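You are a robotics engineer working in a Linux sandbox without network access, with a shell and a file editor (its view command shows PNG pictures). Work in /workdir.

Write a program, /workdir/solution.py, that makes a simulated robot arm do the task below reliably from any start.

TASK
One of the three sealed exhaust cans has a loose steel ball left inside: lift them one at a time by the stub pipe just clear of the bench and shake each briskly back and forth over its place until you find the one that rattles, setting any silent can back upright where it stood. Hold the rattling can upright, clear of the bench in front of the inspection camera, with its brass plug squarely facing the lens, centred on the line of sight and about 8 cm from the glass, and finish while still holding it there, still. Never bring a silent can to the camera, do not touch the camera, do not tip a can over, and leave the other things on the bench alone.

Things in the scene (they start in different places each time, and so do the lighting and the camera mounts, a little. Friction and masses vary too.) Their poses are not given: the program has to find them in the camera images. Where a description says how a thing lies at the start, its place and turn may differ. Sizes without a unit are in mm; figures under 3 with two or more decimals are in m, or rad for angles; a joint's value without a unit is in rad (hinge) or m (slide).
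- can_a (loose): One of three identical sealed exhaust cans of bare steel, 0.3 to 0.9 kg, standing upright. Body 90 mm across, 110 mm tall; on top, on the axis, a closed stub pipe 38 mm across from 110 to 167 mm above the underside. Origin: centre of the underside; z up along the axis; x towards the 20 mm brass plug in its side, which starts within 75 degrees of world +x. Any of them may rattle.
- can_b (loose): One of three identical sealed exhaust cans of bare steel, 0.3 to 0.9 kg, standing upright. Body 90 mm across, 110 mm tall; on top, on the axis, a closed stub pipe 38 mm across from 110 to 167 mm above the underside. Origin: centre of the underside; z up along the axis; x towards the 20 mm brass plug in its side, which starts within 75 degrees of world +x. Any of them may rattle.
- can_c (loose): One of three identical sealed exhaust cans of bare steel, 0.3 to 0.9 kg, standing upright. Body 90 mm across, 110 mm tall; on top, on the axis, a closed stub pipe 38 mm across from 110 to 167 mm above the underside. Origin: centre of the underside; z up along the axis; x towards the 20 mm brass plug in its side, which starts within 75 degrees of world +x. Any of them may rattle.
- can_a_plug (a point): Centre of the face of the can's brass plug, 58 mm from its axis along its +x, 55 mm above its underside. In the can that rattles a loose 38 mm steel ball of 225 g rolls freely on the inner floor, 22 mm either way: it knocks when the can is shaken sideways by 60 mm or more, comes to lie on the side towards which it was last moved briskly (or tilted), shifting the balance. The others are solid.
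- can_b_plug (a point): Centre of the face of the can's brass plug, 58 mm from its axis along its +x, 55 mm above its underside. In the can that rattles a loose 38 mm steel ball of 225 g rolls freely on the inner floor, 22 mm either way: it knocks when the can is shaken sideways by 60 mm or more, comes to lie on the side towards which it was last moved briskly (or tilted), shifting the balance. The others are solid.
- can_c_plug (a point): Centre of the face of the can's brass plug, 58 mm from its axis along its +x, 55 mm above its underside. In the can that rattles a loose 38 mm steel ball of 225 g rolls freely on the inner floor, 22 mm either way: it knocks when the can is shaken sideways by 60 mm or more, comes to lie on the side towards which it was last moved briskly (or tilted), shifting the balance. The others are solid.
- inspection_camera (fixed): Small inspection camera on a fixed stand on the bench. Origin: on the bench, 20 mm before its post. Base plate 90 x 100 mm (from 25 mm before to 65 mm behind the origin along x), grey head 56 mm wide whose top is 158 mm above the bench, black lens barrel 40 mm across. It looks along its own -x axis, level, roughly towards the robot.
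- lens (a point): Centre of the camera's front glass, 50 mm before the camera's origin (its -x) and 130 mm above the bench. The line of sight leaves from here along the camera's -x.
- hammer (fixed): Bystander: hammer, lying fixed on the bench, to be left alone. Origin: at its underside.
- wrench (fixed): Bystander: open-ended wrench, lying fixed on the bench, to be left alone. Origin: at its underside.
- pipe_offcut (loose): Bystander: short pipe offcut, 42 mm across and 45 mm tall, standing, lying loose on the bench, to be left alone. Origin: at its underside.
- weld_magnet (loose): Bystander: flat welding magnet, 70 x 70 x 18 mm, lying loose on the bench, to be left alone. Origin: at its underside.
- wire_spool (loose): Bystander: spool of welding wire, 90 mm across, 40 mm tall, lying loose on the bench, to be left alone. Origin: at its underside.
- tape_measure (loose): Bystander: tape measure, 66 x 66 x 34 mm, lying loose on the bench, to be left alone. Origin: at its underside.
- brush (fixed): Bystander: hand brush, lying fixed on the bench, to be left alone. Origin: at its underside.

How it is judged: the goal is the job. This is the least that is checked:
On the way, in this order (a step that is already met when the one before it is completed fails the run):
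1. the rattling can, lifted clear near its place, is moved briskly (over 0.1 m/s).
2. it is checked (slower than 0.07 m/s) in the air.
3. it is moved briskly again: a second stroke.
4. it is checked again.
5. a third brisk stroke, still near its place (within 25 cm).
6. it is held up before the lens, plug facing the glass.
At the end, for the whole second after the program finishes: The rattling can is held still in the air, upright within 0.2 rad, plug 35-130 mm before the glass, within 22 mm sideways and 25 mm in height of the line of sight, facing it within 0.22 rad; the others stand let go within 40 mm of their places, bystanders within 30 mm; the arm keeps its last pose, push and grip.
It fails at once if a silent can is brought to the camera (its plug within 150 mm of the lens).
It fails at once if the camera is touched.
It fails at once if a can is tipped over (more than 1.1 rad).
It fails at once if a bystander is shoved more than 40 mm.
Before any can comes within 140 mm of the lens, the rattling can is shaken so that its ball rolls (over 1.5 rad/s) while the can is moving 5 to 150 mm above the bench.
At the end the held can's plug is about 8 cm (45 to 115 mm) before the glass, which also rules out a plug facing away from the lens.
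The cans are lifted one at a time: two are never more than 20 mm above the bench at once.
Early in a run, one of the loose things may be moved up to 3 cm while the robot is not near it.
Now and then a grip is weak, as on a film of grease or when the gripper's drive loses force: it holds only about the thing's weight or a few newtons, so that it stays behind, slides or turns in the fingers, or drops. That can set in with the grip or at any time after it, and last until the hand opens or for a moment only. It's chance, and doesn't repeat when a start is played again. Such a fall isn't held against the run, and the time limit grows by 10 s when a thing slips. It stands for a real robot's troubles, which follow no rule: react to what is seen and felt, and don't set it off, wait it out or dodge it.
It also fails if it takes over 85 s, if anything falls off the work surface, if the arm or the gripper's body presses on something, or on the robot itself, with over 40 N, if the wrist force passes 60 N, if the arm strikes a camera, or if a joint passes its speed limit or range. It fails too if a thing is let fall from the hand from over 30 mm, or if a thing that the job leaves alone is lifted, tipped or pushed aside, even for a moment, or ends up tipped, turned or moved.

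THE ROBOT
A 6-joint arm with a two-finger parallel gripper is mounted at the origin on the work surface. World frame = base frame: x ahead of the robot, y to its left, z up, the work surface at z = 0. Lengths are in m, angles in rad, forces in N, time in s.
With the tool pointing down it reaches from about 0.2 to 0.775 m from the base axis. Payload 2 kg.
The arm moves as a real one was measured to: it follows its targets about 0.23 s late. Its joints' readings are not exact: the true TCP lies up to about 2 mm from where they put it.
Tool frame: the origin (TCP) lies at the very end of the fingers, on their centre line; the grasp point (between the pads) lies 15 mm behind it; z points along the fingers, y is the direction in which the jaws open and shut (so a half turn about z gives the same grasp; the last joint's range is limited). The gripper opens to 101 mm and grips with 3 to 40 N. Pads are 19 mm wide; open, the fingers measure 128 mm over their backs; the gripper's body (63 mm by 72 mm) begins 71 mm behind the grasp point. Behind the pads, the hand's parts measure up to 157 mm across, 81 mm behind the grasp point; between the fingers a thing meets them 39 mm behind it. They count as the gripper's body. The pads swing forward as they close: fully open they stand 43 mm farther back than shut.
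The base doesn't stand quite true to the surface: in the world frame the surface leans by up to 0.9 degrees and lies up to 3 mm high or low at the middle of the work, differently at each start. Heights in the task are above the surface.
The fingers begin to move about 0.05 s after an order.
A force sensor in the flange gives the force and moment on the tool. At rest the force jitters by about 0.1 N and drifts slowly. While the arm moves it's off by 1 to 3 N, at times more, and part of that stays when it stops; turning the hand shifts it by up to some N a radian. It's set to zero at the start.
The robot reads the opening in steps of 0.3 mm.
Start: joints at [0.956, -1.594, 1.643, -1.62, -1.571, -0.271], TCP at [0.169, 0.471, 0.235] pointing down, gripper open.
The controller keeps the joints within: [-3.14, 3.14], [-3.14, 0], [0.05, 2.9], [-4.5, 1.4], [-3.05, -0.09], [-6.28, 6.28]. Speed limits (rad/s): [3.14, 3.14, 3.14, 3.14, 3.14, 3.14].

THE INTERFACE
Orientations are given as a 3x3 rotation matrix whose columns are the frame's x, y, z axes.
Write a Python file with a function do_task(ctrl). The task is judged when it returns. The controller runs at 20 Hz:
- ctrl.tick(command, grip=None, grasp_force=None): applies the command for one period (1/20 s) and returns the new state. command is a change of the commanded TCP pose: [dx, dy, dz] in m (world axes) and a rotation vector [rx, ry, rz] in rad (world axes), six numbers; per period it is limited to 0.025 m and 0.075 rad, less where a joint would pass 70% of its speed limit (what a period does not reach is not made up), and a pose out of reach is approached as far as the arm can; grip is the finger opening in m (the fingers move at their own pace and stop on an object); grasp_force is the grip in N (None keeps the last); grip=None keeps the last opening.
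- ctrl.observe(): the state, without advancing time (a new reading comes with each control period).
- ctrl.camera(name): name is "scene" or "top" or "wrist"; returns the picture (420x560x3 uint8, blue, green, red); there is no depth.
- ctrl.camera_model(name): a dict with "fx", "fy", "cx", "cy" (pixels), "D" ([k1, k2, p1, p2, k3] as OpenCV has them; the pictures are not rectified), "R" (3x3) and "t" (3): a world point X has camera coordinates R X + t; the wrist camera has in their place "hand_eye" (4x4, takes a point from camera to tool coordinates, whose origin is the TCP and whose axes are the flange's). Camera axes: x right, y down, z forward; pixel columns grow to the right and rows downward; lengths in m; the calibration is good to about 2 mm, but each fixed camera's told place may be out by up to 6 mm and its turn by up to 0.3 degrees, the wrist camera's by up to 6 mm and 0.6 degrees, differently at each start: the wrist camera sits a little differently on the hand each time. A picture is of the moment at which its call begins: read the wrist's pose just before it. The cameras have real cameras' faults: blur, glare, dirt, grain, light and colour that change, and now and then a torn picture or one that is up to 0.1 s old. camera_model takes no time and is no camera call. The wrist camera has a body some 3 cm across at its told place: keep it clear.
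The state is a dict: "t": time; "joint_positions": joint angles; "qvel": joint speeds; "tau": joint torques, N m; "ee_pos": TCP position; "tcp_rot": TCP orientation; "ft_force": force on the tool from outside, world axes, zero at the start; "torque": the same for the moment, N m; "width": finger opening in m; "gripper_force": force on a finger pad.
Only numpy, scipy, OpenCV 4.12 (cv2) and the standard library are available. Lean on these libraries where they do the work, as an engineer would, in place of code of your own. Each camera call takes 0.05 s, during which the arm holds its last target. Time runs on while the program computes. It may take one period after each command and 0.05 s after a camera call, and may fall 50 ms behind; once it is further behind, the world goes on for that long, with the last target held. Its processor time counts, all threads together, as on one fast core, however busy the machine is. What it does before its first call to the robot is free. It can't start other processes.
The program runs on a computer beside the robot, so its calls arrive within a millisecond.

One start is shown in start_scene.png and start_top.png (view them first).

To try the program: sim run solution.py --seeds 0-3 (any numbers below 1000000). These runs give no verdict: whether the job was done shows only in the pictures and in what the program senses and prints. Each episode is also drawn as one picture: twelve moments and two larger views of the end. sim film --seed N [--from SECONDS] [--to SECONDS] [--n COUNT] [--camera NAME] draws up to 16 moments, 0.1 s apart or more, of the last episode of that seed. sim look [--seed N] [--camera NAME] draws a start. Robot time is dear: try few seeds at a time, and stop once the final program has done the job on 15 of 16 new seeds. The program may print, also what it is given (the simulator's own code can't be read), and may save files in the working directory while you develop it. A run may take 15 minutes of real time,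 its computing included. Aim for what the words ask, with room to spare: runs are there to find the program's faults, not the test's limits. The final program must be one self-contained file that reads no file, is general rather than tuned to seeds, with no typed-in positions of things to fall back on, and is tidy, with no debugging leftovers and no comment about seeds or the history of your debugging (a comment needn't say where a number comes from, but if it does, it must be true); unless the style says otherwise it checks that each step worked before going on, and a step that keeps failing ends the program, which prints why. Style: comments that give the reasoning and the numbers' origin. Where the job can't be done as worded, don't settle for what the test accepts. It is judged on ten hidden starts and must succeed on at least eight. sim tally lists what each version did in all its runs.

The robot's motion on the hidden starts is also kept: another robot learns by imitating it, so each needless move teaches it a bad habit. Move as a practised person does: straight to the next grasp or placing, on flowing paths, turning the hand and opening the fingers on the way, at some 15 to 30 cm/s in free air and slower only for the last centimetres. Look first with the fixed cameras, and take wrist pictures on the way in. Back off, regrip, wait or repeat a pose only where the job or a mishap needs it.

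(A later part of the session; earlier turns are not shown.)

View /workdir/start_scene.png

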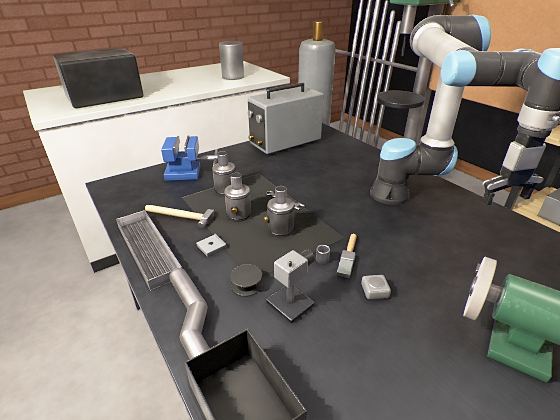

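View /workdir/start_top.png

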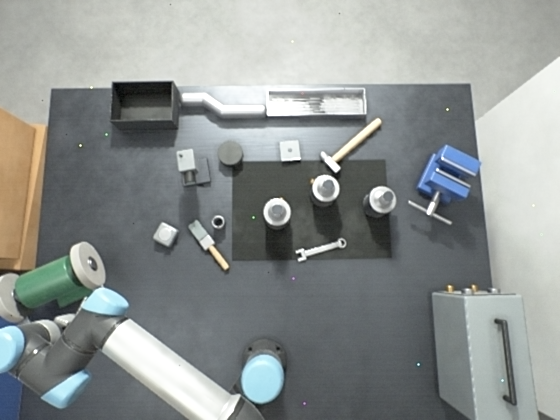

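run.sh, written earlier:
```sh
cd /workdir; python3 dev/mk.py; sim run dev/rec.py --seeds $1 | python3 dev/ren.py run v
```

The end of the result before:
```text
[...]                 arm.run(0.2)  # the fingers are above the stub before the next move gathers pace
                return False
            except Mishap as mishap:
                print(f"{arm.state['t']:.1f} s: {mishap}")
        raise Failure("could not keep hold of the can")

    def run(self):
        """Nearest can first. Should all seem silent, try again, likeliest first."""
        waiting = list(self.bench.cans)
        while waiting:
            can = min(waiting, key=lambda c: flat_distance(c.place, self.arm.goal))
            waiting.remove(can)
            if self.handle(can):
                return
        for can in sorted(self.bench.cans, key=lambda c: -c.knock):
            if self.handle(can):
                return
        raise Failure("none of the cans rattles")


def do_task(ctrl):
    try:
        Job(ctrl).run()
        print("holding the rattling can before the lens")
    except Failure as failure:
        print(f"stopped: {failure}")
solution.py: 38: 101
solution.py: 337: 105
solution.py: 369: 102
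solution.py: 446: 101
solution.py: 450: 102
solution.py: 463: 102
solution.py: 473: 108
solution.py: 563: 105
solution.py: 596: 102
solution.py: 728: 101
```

```bash
cd /workdir; PYTHONPATH=dev python3 - <<'E'
from ed import *
rep('''        elif pose[2] < can.home[2] + GRASP_Z + LIFT + 0.01:  # still where it was shaken
            self.set_down(can, can.home)''','''        elif pose[2] < can.place[2] + GRASP_Z + LIFT + 0.01:  # still over where it was lifted
            self.set_down(can, can.place)''')
between("        rattles = False\n        for attempt","            except Mishap as mishap",'''        rattles = None
        for attempt in range(TRIES + 1):
            try:
                if not (attempt and self.still_held()):
                    self.close(can, self.recover(can) if attempt else self.reach_for(can))
                    centre, direction = self.bench.plan_shake(can)
                    self.lift(centre if rattles is None else can.place)
                elif rattles is None:
                    arm.run(self.move_over(centre))
                if rattles is None:
                    rattles = self.listen(can, direction)
                if rattles:
                    self.present(can)
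                else:
                    self.put_back(can)
                return rattles
''')
rep("    def let_go(self, can):",'''    def put_back(self, can):
        """Stand a silent can where it stood, see that it is there, and start away upwards."""
        arm = self.arm
        self.set_down(can, can.home)
        self.sight(can, 0.045)
        if flat_distance(can.place, can.home) > 0.015:
            raise Mishap("the can is not back in its place")
        arm.move([*arm.goal[:2], HOVER_Z, arm.goal[3]], 0.5)
        arm.run(0.2)  # the fingers are above the stub before the next move gathers pace

    def let_go(self, can):''')
rep("# fully open, the pads stand back level with the stub's top and can't land on it","# fully open, the pads stand 43 mm back: level with the top of the stub")
rep("# just clear of the bench, which may be about 8 mm off level out here","# just clear: above the flat tools, and no great fall if the grip fails")
between("SWING = 0.050","TRIES = 4",'''SWING = 0.050        # commanded each way; the lag leaves 72 mm strokes, and 60 make the ball knock
SWING_ROOM = 0.040   # what is kept free for it each way
KNOCK = 0.11         # N m; solid cans measure about 0.02, rattling ones 0.25 and more
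''')
rep("np.linspace(-SWING_TRUE, SWING_TRUE, 7)","np.linspace(-SWING_ROOM, SWING_ROOM, 7)")
rep('''                candidates.append([fit(view, on_bench(cell), [yaw], 0.006 if view is proposer else 0.021)
                                   for view in (top, scene)])''','''                candidates.append([
                    fit(view, on_bench(cell), [yaw], 0.006 if view is proposer else 0.021)
                    for view in (top, scene)])''')
rep('''            for cell in peaks(plan_match(view.plan_edges(height), edges) * (where & beside_cans), 10):''','''            scores = plan_match(view.plan_edges(height), edges)
            for cell in peaks(scores * (where & beside_cans), 10):''')
rep("bulge = (bows[:, :1, None] * 3 * u * (1 - u) ** 2 + bows[:, 1:, None] * 3 * u ** 2 * (1 - u))","bulge = 3 * u * (1 - u) * (bows[:, :1, None] * (1 - u) + bows[:, 1:, None] * u)  # Bezier")
rep("wanted = np.minimum(0.04, np.minimum(gaps[0, 0] + 0.3 * u, gaps[0, -1] + 0.3 * (1 - u)))[:, 0]","wanted = np.minimum(gaps[0, 0] + 0.3 * u, gaps[0, -1] + 0.3 * (1 - u)).clip(max=0.04)[:, 0]")
rep("        places = self.lens() - (offs + PLUG_OUT) * heading(self.inspection_pose()[1]) - [0, 0, PLUG_Z]","        _, yaw = self.inspection_pose()\n        places = self.lens() - (offs + PLUG_OUT) * heading(yaw) - [0, 0, PLUG_Z]")
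rep('''        room = np.minimum(ndimage.distance_transform_edt(~marked) * CELL - CAN_R,
                          np.minimum(self.gaps_to_low(MAP_XY).min(0), self.gap_to_tall(MAP_XY, can) - 0.02))''','''        room = np.min([ndimage.distance_transform_edt(~marked) * CELL - CAN_R,
                       *self.gaps_to_low(MAP_XY), self.gap_to_tall(MAP_XY, can) - 0.02], 0)''')
rep('"""Its told place may be 6 mm out, too much for 19 mm pads; the open fingers show by how much."""','"""Its told place may be 6 mm out, too much for 19 mm pads: go by the open fingers."""')
rep("        self.seat = None         # the held can's underside from the TCP, in axes turned with the hand","        self.seat = None         # from the TCP to the held can's underside, turning with the hand")
rep('"""The held can\'s seat, if it has slid by no more than `slide`, else None; notes the plug."""','"""The held can\'s seat, looked for up to `slide` lower down, or None; notes the plug."""')
rep("The score is about 0.1 on nothing and 0.5 on the thing.","The score is about 0.2 on clutter and 0.5 on the thing.")
rep("An `expected` direction stands unless the plug is plainly gone from there and elsewhere:\n    under","An `expected` direction stands unless the plug is gone from there and plain to see elsewhere:\n    under")
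rep("# so little is made good while the fingers close","# an offset this small is made good while the fingers close")
rep("        slip = ((turn","        drift = ((turn");rep("ease(u) * slip","ease(u) * drift")
rep("        if found[2][0] < 0.7:","        if found[2][0] < 0.7:  # cans score about 1.1, other things about 0.5")
save()
E
awk 'length>100{print FILENAME": "FNR": "length}' solution.py; sed -n 325,625p solution.py
```

```bash
cd /workdir; bash dev/run.sh 200-207 | grep -v drawn; python3 dev/end.py $(seq 200 207)
```

View /workdir/pics/w.png

```text
                fits.append((*view.locate(edges, origin, reach), yaw))
            return max(fits, key=lambda f: f[1])

        # Candidates are level rectangles like the head's top, looking back towards the robot.
        # Either camera may propose them, since glare can hide the head from the other.
        yaws = np.arange(-0.9, 0.91, 0.15)
        candidates = []
        for proposer in top, scene:
            plan = proposer.plan_edges(HEAD_TOP)
            scores = np.array([plan_match(plan, head_top_edges() @ turn(a).T) for a in yaws])
            for cell in peaks(scores.max(0), 10):
                yaw = yaws[scores[:, cell[0], cell[1]].argmax()]
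                candidates.append([
                    fit(view, on_bench(cell), [yaw], 0.006 if view is proposer else 0.021)
                    for view in (top, scene)])
        rough = max(candidates, key=lambda fits: fits[0][1] + fits[1][1])
        fits = [fit(view, origin, yaw + np.arange(-0.18, 0.19, 0.03), 0.006)
                for view, (origin, _, yaw) in zip((top, scene), rough)]
        if fits[0][1] + fits[1][1] < 0.65 or abs(fits[0][2] - fits[1][2]) > 0.16:
            raise Failure("the fixed cameras don't agree on the inspection camera")
        return [(origin, yaw) for origin, _, yaw in fits]

    def find_bystanders(self, top):
        """The two tall round ones by shape, the rest as patches that stand out from the bench."""
        z = 0.03
        hidden = np.zeros(MAP_XY.shape[:2], bool)  # what the cans themselves cover, from above
        for can in self.cans:
            for height in 0.0, 0.055, 0.11, STUB_TOP:
                image = top.eye + (can.place + [0, 0, height] - top.eye) * (
                    (top.eye[2] - z) / (top.eye[2] - height))
                hidden |= flat_distance(MAP_XY, image) < (0.03 if height > 0.11 else 0.06)
        self.rounds = []
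        self.find_rounds(top, ~hidden, 0.3)  # from this far, a can's shadow often scores 0.2
        grey = np.uint8(15 * top.plan(top.grey, z))
        # A median over 15 cm takes out the tools and keeps the mat's border and the glare.
        self.relief = (np.float32(grey) - cv2.medianBlur(grey, 51)) * ~hidden
        bright = ndimage.binary_opening(self.relief > 16)
        self.free = ndimage.distance_transform_edt(~bright) * CELL

    def find_rounds(self, view, where, least):
        """Add what looks like the offcut or the spool; a false one only costs some room."""
        for (radius, height), circles in (OFFCUT, (1.0, 0.78)), (SPOOL, (1.0,)):
            edges = np.concatenate([arc(radius * share, height, 48) for share in circles])
            beside_cans = np.all([flat_distance(MAP_XY, c.place) > CAN_R + radius - 0.005
                                  for c in self.cans], 0)
            scores = plan_match(view.plan_edges(height), edges)
            for cell in peaks(scores * (where & beside_cans), 10):
                place, _ = view.locate(edges, on_bench(cell), 0.003)
                if view.roundness(edges, place) > least:
                    self.rounds.append((place, radius))

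    def refresh(self, view, besides):
        """Look again at the loose things round a can: one may have been moved."""
        for can in self.cans:
            if can is not besides and flat_distance(can.place, besides.place) < 0.24:
                place = view.find_can(can.place, 0.042)
                if place is not None:
                    can.place = place
        self.find_rounds(view, flat_distance(MAP_XY, besides.place) < 0.17, 0.2)

    def note_top_error(self, can):
        """The top camera errs alike for all things; a can seen close up shows by how much."""
        error = (can.place - can.seen_from_top) * [1, 1, 0]
        if np.linalg.norm(error) < 0.014:  # more than its calibration allows: the can was moved
            self.top_errors.append(error)

    def inspection_pose(self):
        (by_top, yaw_top), (by_scene, yaw_scene) = self.inspection_fits
        if self.top_errors:
            origin = 0.7 * (by_top + np.mean(self.top_errors, 0)) + 0.3 * by_scene
        else:
            origin = (by_top + by_scene) / 2
        return origin, (yaw_top + yaw_scene) / 2

    def lens(self):
        origin, yaw = self.inspection_pose()
        return origin - LENS_AHEAD * heading(yaw) + [0, 0, LENS_Z]

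    def gap_to_tall(self, points, can):
        """Room between `can`, were it at the points, and the other cans or the camera."""
        origin, yaw = self.inspection_pose()
        discs = [(c.place, PLUG_OUT) for c in self.cans if c is not can]
        discs += [(origin + 0.02 * heading(yaw), 0.065), (self.lens(), 0.02)]
        return np.min([flat_distance(points, p) - r for p, r in discs], 0) - CAN_R

    def gaps_to_low(self, points):
        """Room between a can at the points and each thing lying on the bench."""
        cells = np.moveaxis((points[..., :2] - MAP_XY[0, 0]) / CELL, -1, 0)
        gaps = [ndimage.map_coordinates(self.free, cells, order=1, mode="nearest")]
        return np.array(gaps + [flat_distance(points, p) - r for p, r in self.rounds]) - CAN_R

    def plan_shake(self, can):
        """(centre, direction) of the strokes: over the can's place if there is room there."""
        shifts = lattice(0.04, 0.01)
        shifts = shifts[np.linalg.norm(shifts, axis=1) <= 0.041]
        angles = np.arange(0, np.pi, np.pi / 12)
        directions = np.c_[np.cos(angles), np.sin(angles)]
        along = np.linspace(-SWING_ROOM, SWING_ROOM, 7)[:, None]
        points = can.home[:2] + shifts[:, None, None] + directions[:, None] * along
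        plugs = points + PLUG_OUT * heading(can.plug)[:2]
        lens = self.lens()
        to_lens = np.hypot(flat_distance(plugs, lens), LENS_Z - PLUG_Z - LIFT)

        tall, low = self.gap_to_tall(points, can), self.gaps_to_low(points)

        def lack(room, wanted):
            return np.clip(wanted - room, 0, None).max(-1)

        # A plug within 150 mm of the lens counts as brought to it: keep 40 mm in hand. Cans
        # get room for the shaken one's own plug, which stands 13 mm proud.
        cost = (4 * lack(to_lens, 0.19) + 2 * lack(flat_distance(points, lens), 0.19)
                + 3 * lack(tall, 0.035) + 0.1 * lack(tall, 0.08)
                + (lack(low, 0.02) + 0.15 * lack(low, 0.05)).sum(0)
                + 0.2 * np.linalg.norm(shifts, axis=1)[:, None])
        i, j = np.unravel_index(cost.argmin(), cost.shape)
        return can.home[:2] + shifts[i], directions[j]

    def plan_carry(self, can, start, end):
        """The shortest of a family of smooth curves that keeps clear of everything tall."""
        chord = end[:2] - start[:2]
        normal = np.array([-chord[1], chord[0]]) / (np.linalg.norm(chord) + 1e-9)
        u = np.linspace(0, 1, 41)[:, None]
        bows = lattice(0.4, 0.025)
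        bulge = 3 * u * (1 - u) * (bows[:, :1, None] * (1 - u) + bows[:, 1:, None] * u)  # Bezier
        curves = start[:2] + chord * u + bulge * normal
        gaps = self.gap_to_tall(curves, can)
        # The ends are given, and may have less room than is wanted on the way.
        wanted = np.minimum(gaps[0, 0] + 0.3 * u, gaps[0, -1] + 0.3 * (1 - u)).clip(max=0.04)[:, 0]
        radius = np.linalg.norm(curves, axis=-1)
        cost = (np.linalg.norm(np.diff(curves, axis=1), axis=-1).sum(1)
                + 30 * np.clip(wanted - gaps, 0, None).max(1)
                + 30 * np.clip(np.maximum(0.25 - radius, radius - 0.72), 0, None).max(1))
        best = cost.argmin()
        if gaps[best].min() < min(0.015, gaps[0, 0] - 0.003, gaps[0, -1] - 0.003):
            raise Failure("no clear way for the can between the others")
        return curves[best]

    def showing_place(self, can):
        """Where to hold the can's underside: 8 cm off the glass, give or take 2 if it's crowded."""
        offs = STAND_OFF + np.array([0, -0.01, 0.01, -0.02, 0.02])[:, None]
        _, yaw = self.inspection_pose()
        places = self.lens() - (offs + PLUG_OUT) * heading(yaw) - [0, 0, PLUG_Z]
        gaps = np.minimum(self.gap_to_tall(places, can), 0.005)
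        if gaps.max() < CAN_R - PLUG_OUT:
            raise Failure("another can stands in front of the lens")
        return places[gaps.argmax()]

    def free_spot(self, can, near):
        """The nearest bare bench for `can`; shadows count too, as things look dark in glare."""
        marked = ndimage.binary_opening(np.abs(self.relief) > 12)
        room = np.min([ndimage.distance_transform_edt(~marked) * CELL - CAN_R,
                       *self.gaps_to_low(MAP_XY), self.gap_to_tall(MAP_XY, can) - 0.02], 0)
        radius = np.linalg.norm(MAP_XY, axis=-1)
        spots = MAP_XY[(room > 0.035) & (radius > 0.3) & (radius < 0.68) & (MAP_XY[..., 0] > 0.27)]
        spots = np.vstack([spots, can.home[:2]])
        return np.r_[spots[flat_distance(spots, near).argmin()], can.home[2]]


# ---------------------------------------------------------------- the arm

def ease(u):
    """Rest to rest, with a peak speed of 1.57 times the mean."""
    return 0.5 - 0.5 * np.cos(np.pi * u)


class Arm:
    """Plays a sum of overlapping sub-movements, and takes the wrist pictures."""

    def __init__(self, ctrl):
        self.ctrl = ctrl
        self.state = ctrl.observe()
        self.sent = self.pose()       # the pose last commanded
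        self.goal = self.pose()       # where the sub-movements under way will end
        self.moves = []               # (start time, duration, offset as a function of 0..1)
        self.clock = 0.0
        self.grip = None
        self.history = [self.state]
        self.wrist = ctrl.camera_model("wrist")
        self.hand_eye = np.array(self.wrist["hand_eye"])

    def pose(self):
        x_axis = self.state["tcp_rot"][:, 0]
        return np.r_[self.state["ee_pos"], np.arctan2(x_axis[1], x_axis[0])]

    def lift_force(self, samples=3):
        return float(np.median([s["ft_force"][2] for s in self.history[-samples:]]))

    def add(self, offset, duration, delay=0.0):
        self.moves.append((self.clock + delay, duration, offset))
        self.goal = self.goal + offset(1.0)

    def move(self, goal, duration=None, delay=0.0):
        """Start for `goal` on top of whatever is under way; returns the duration."""
        change = np.asarray(goal, float) - self.goal
        if duration is None:  # a turn peaks below the controller's 1.5 rad/s
            duration = max(0.25 + np.linalg.norm(change[:3]) / SPEED * 0.9, 1.3 * abs(change[3]))
        self.add(lambda u: change * ease(u), duration, delay)
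        return duration

    def halt(self):
        """Drop what is under way and stay where the arm is now."""
        self.moves = []
        self.goal = self.pose()

    def tick(self):
        # After a picture, make up the period it took, so that the arm keeps its pace.
        late = self.ctrl.observe()["t"] - self.history[-1]["t"]
        self.clock += PERIOD + min(late, PERIOD)
        self.moves = [m for m in self.moves if m[0] + m[1] > self.clock + 1e-6]
        target = self.goal + sum(offset(max(0.0, (self.clock - start) / duration)) - offset(1.0)
                                 for start, duration, offset in self.moves)
        # Stay inside the controller's limits per period, or it would lose part of the step.
        step = target - self.sent
        step /= max(1.0, np.linalg.norm(step[:3]) / 0.024, abs(step[3]) / 0.072)
        self.sent = self.sent + step
        self.state = self.ctrl.tick([*step[:3], 0.0, 0.0, step[3]], self.grip, GRIP_FORCE)
        self.history.append(self.state)

    def run(self, duration, until=None):
        """Go on for `duration`; True if `until` came true first."""
        end = self.clock + duration
        while self.clock < end - 1e-6:
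            self.tick()
            if until and until():
                return True
        return False

    def remaining(self):
        return max([start + duration - self.clock for start, duration, _ in self.moves] + [0.0])

    def finish(self, extra=0.0, until=None):
        return self.run(self.remaining() + extra, until)

    def look(self):
        self.state = self.ctrl.observe()
        tool = np.eye(4)
        tool[:3, :3], tool[:3, 3] = self.state["tcp_rot"], self.state["ee_pos"]
        to_camera = np.linalg.inv(tool @ self.hand_eye)
        return View(self.ctrl.camera("wrist"), self.wrist, to_camera[:3, :3], to_camera[:3, 3])

    def calibrate_wrist_camera(self, picture):
        """Its told place may be 6 mm out, too much for 19 mm pads: go by the open fingers."""
        to_camera = np.linalg.inv(self.hand_eye)
        view = View(picture, self.wrist, to_camera[:3, :3], to_camera[:3, 3])
        edges = np.concatenate([polyline(FINGERTIP * [1, side, 1], 10) for side in (1, -1)])
        shift, score = view.locate(edges, np.zeros(3), 0.009, 0.006, step=0.0015)
        if score > 0.15:  # otherwise the fingers don't stand out, and the told place must do
            self.hand_eye[:3, 3] -= shift


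# ---------------------------------------------------------------- the job

def knocking(states, direction):
    """How hard something knocked in the typical stroke, in N m.

    The moment across the strokes is fitted with the TCP's acceleration. Only the jagged part
    of the rest counts, and only if it recurs, so that a swing or one jolt isn't taken for a ball.
    """
    travel = np.array([s["ee_pos"][:2] @ direction for s in states])
    moment = np.array([s["torque"][:2] @ [-direction[1], direction[0]] for s in states])[2:-2]
    push = np.diff(travel, 2)
    terms = np.c_[push[:-2], push[1:-1], push[2:], np.ones(len(moment))]
    rest = moment - terms @ np.linalg.lstsq(terms, moment, rcond=None)[0]
    jagged = np.abs(np.diff(rest, 2)) / 2
    return float(np.median([part.max() for part in np.array_split(jagged, 5)]))


class Job:
    def __init__(self, ctrl):
        self.arm = Arm(ctrl)
        self.arm.calibrate_wrist_camera(ctrl.camera("wrist"))
        self.bench = self.survey(ctrl)
        self.empty_force = 0.0   # vertical force with nothing in the hand
        self.weight = 0.0
        self.seat = None         # from the TCP to the held can's underside, turning with the hand
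        self.plug_in_hand = 0.0  # the plug's direction less the hand's yaw

    @staticmethod
    def survey(ctrl):
        """Look with the fixed cameras; the median of three pictures drops a torn one."""
        for attempt in range(TRIES):
            views = []
            for name in "top", "scene":
                a, b, c = (ctrl.camera(name) for _ in range(3))
                median = np.maximum(np.minimum(a, b), np.minimum(np.maximum(a, b), c))
                model = ctrl.camera_model(name)
                views.append(View(median, model, np.array(model["R"]), np.array(model["t"])))
            try:
                return Bench(*views)
            except Failure:
                if attempt == TRIES - 1:
                    raise

    # -- taking hold

    def sight(self, can, reach, gauge=False):
        """Update a standing can's place and plug from the wrist camera; returns the view."""
        for _ in range(TRIES):
            view = self.arm.look()
            place = view.find_can(can.place, reach)
            if place is not None and self.bench.gap_to_tall(place, can) > -0.03:  # not another can
```

```text
seed 200: ran (15.12 s, 0.33 s of it while the program computed)
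  peaks (forces smoothed over 0.04 s; joint_speed as a share of its limit): {'wrist_N': 7.59, 'joint_speed': 0.23}
  printed:
    5.5 s: the can moved in the fingers
    can at [0.499 0.095]: knocking 0.991 N m, rattles
    holding the rattling can before the lens
    end 13.7
seed 201: ran (12.69 s, 0.34 s of it while the program computed)
  peaks (forces smoothed over 0.04 s; joint_speed as a share of its limit): {'wrist_N': 8.54, 'joint_speed': 0.21}
  printed:
    can at [0.584 0.058]: knocking 0.431 N m, rattles
    holding the rattling can before the lens
    end 11.2
seed 202: ran (12.47 s, 0.32 s of it while the program computed)
  peaks (forces smoothed over 0.04 s; joint_speed as a share of its limit): {'wrist_N': 8.21, 'joint_speed': 0.38}
  printed:
    can at [0.434 0.071]: knocking 0.555 N m, rattles
    holding the rattling can before the lens
    end 11.0
seed 203: ran (12.42 s, 0.33 s of it while the program computed)
  peaks (forces smoothed over 0.04 s; joint_speed as a share of its limit): {'wrist_N': 8.24, 'joint_speed': 0.25}
  printed:
    can at [ 0.478 -0.013]: knocking 0.272 N m, rattles
    holding the rattling can before the lens
    end 11.0
seed 204: ran (35.05 s, 0.35 s of it while the program computed)
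  peaks (forces smoothed over 0.04 s; joint_speed as a share of its limit): {'wrist_N': 20.59, 'joint_speed': 0.33}
  printed:
    can at [ 0.541 -0.054]: knocking 0.023 N m, silent
    14.8 s: the grip is weak
    can at [ 0.349 -0.253]: knocking 0.021 N m, silent
    can at [ 0.386 -0.427]: knocking 0.222 N m, rattles
    holding the rattling can before the lens
    end 33.6
seed 205: ran (33.85 s, 0.35 s of it while the program computed)
  peaks (forces smoothed over 0.04 s; joint_speed as a share of its limit): {'wrist_N': 17.02, 'joint_speed': 0.32}
  printed:
    can at [0.485 0.02 ]: knocking 0.030 N m, silent
    13.7 s: the can moved in the fingers
    can at [ 0.477 -0.196]: knocking 0.018 N m, silent
    can at [ 0.56  -0.401]: knocking 0.276 N m, rattles
    holding the rattling can before the lens
    end 32.4
seed 206: ran (31.55 s, 0.35 s of it while the program computed)
  peaks (forces smoothed over 0.04 s; joint_speed as a share of its limit): {'wrist_N': 17.65, 'joint_speed': 0.35}
  printed:
    can at [ 0.491 -0.017]: knocking 0.021 N m, silent
    can at [ 0.517 -0.128]: knocking 0.030 N m, silent
    can at [ 0.542 -0.457]: knocking 0.601 N m, rattles
    holding the rattling can before the lens
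    end 30.1
seed 207: ran (22.15 s, 0.35 s of it while the program computed)
  peaks (forces smoothed over 0.04 s; joint_speed as a share of its limit): {'wrist_N': 7.6, 'joint_speed': 0.31}
  printed:
    can at [0.547 0.065]: knocking 0.019 N m, silent
    can at [ 0.521 -0.169]: knocking 0.956 N m, rattles
    holding the rattling can before the lens
    end 20.7
8 run
200 gap 80 side -4  height -1  facing -0.07  (score 0.43) yaws [-0.15 -0.18] terr [[-0.0, 5.0]]
201 gap 78 side 0  height -1  facing 0.01  (score 0.46) yaws [-0.21 -0.18] terr [[-1.0, -4.0]]
202 gap 78 side -5  height -1  facing 0.01  (score 0.46) yaws [-0.12 -0.06] terr [[-2.0, 0.0]]
203 gap 80 side -4  height -1  facing 0.01  (score 0.53) yaws [-0.09 -0.09] terr [[-2.0, -10.0]]
204 gap 80 side -0  height -1  facing 0.01  (score 0.49) yaws [0.12 0.09] terr [[-7.0, 3.0], [-6.0, 2.0]]
205 gap 81 side -2  height -1  facing 0.03  (score 0.49) yaws [-0.09 -0.09] terr [[-2.0, -5.0], [-3.0, -1.0]]
206 gap 82 side -7  height -1  facing -0.03  (score 0.43) yaws [0.18 0.15] terr [[1.0, -2.0], [-1.0, -4.0]]
207 gap 80 side -0  height -0  facing 0.01  (score 0.46) yaws [-0.15 -0.18] terr [[3.0, -1.0]]
```

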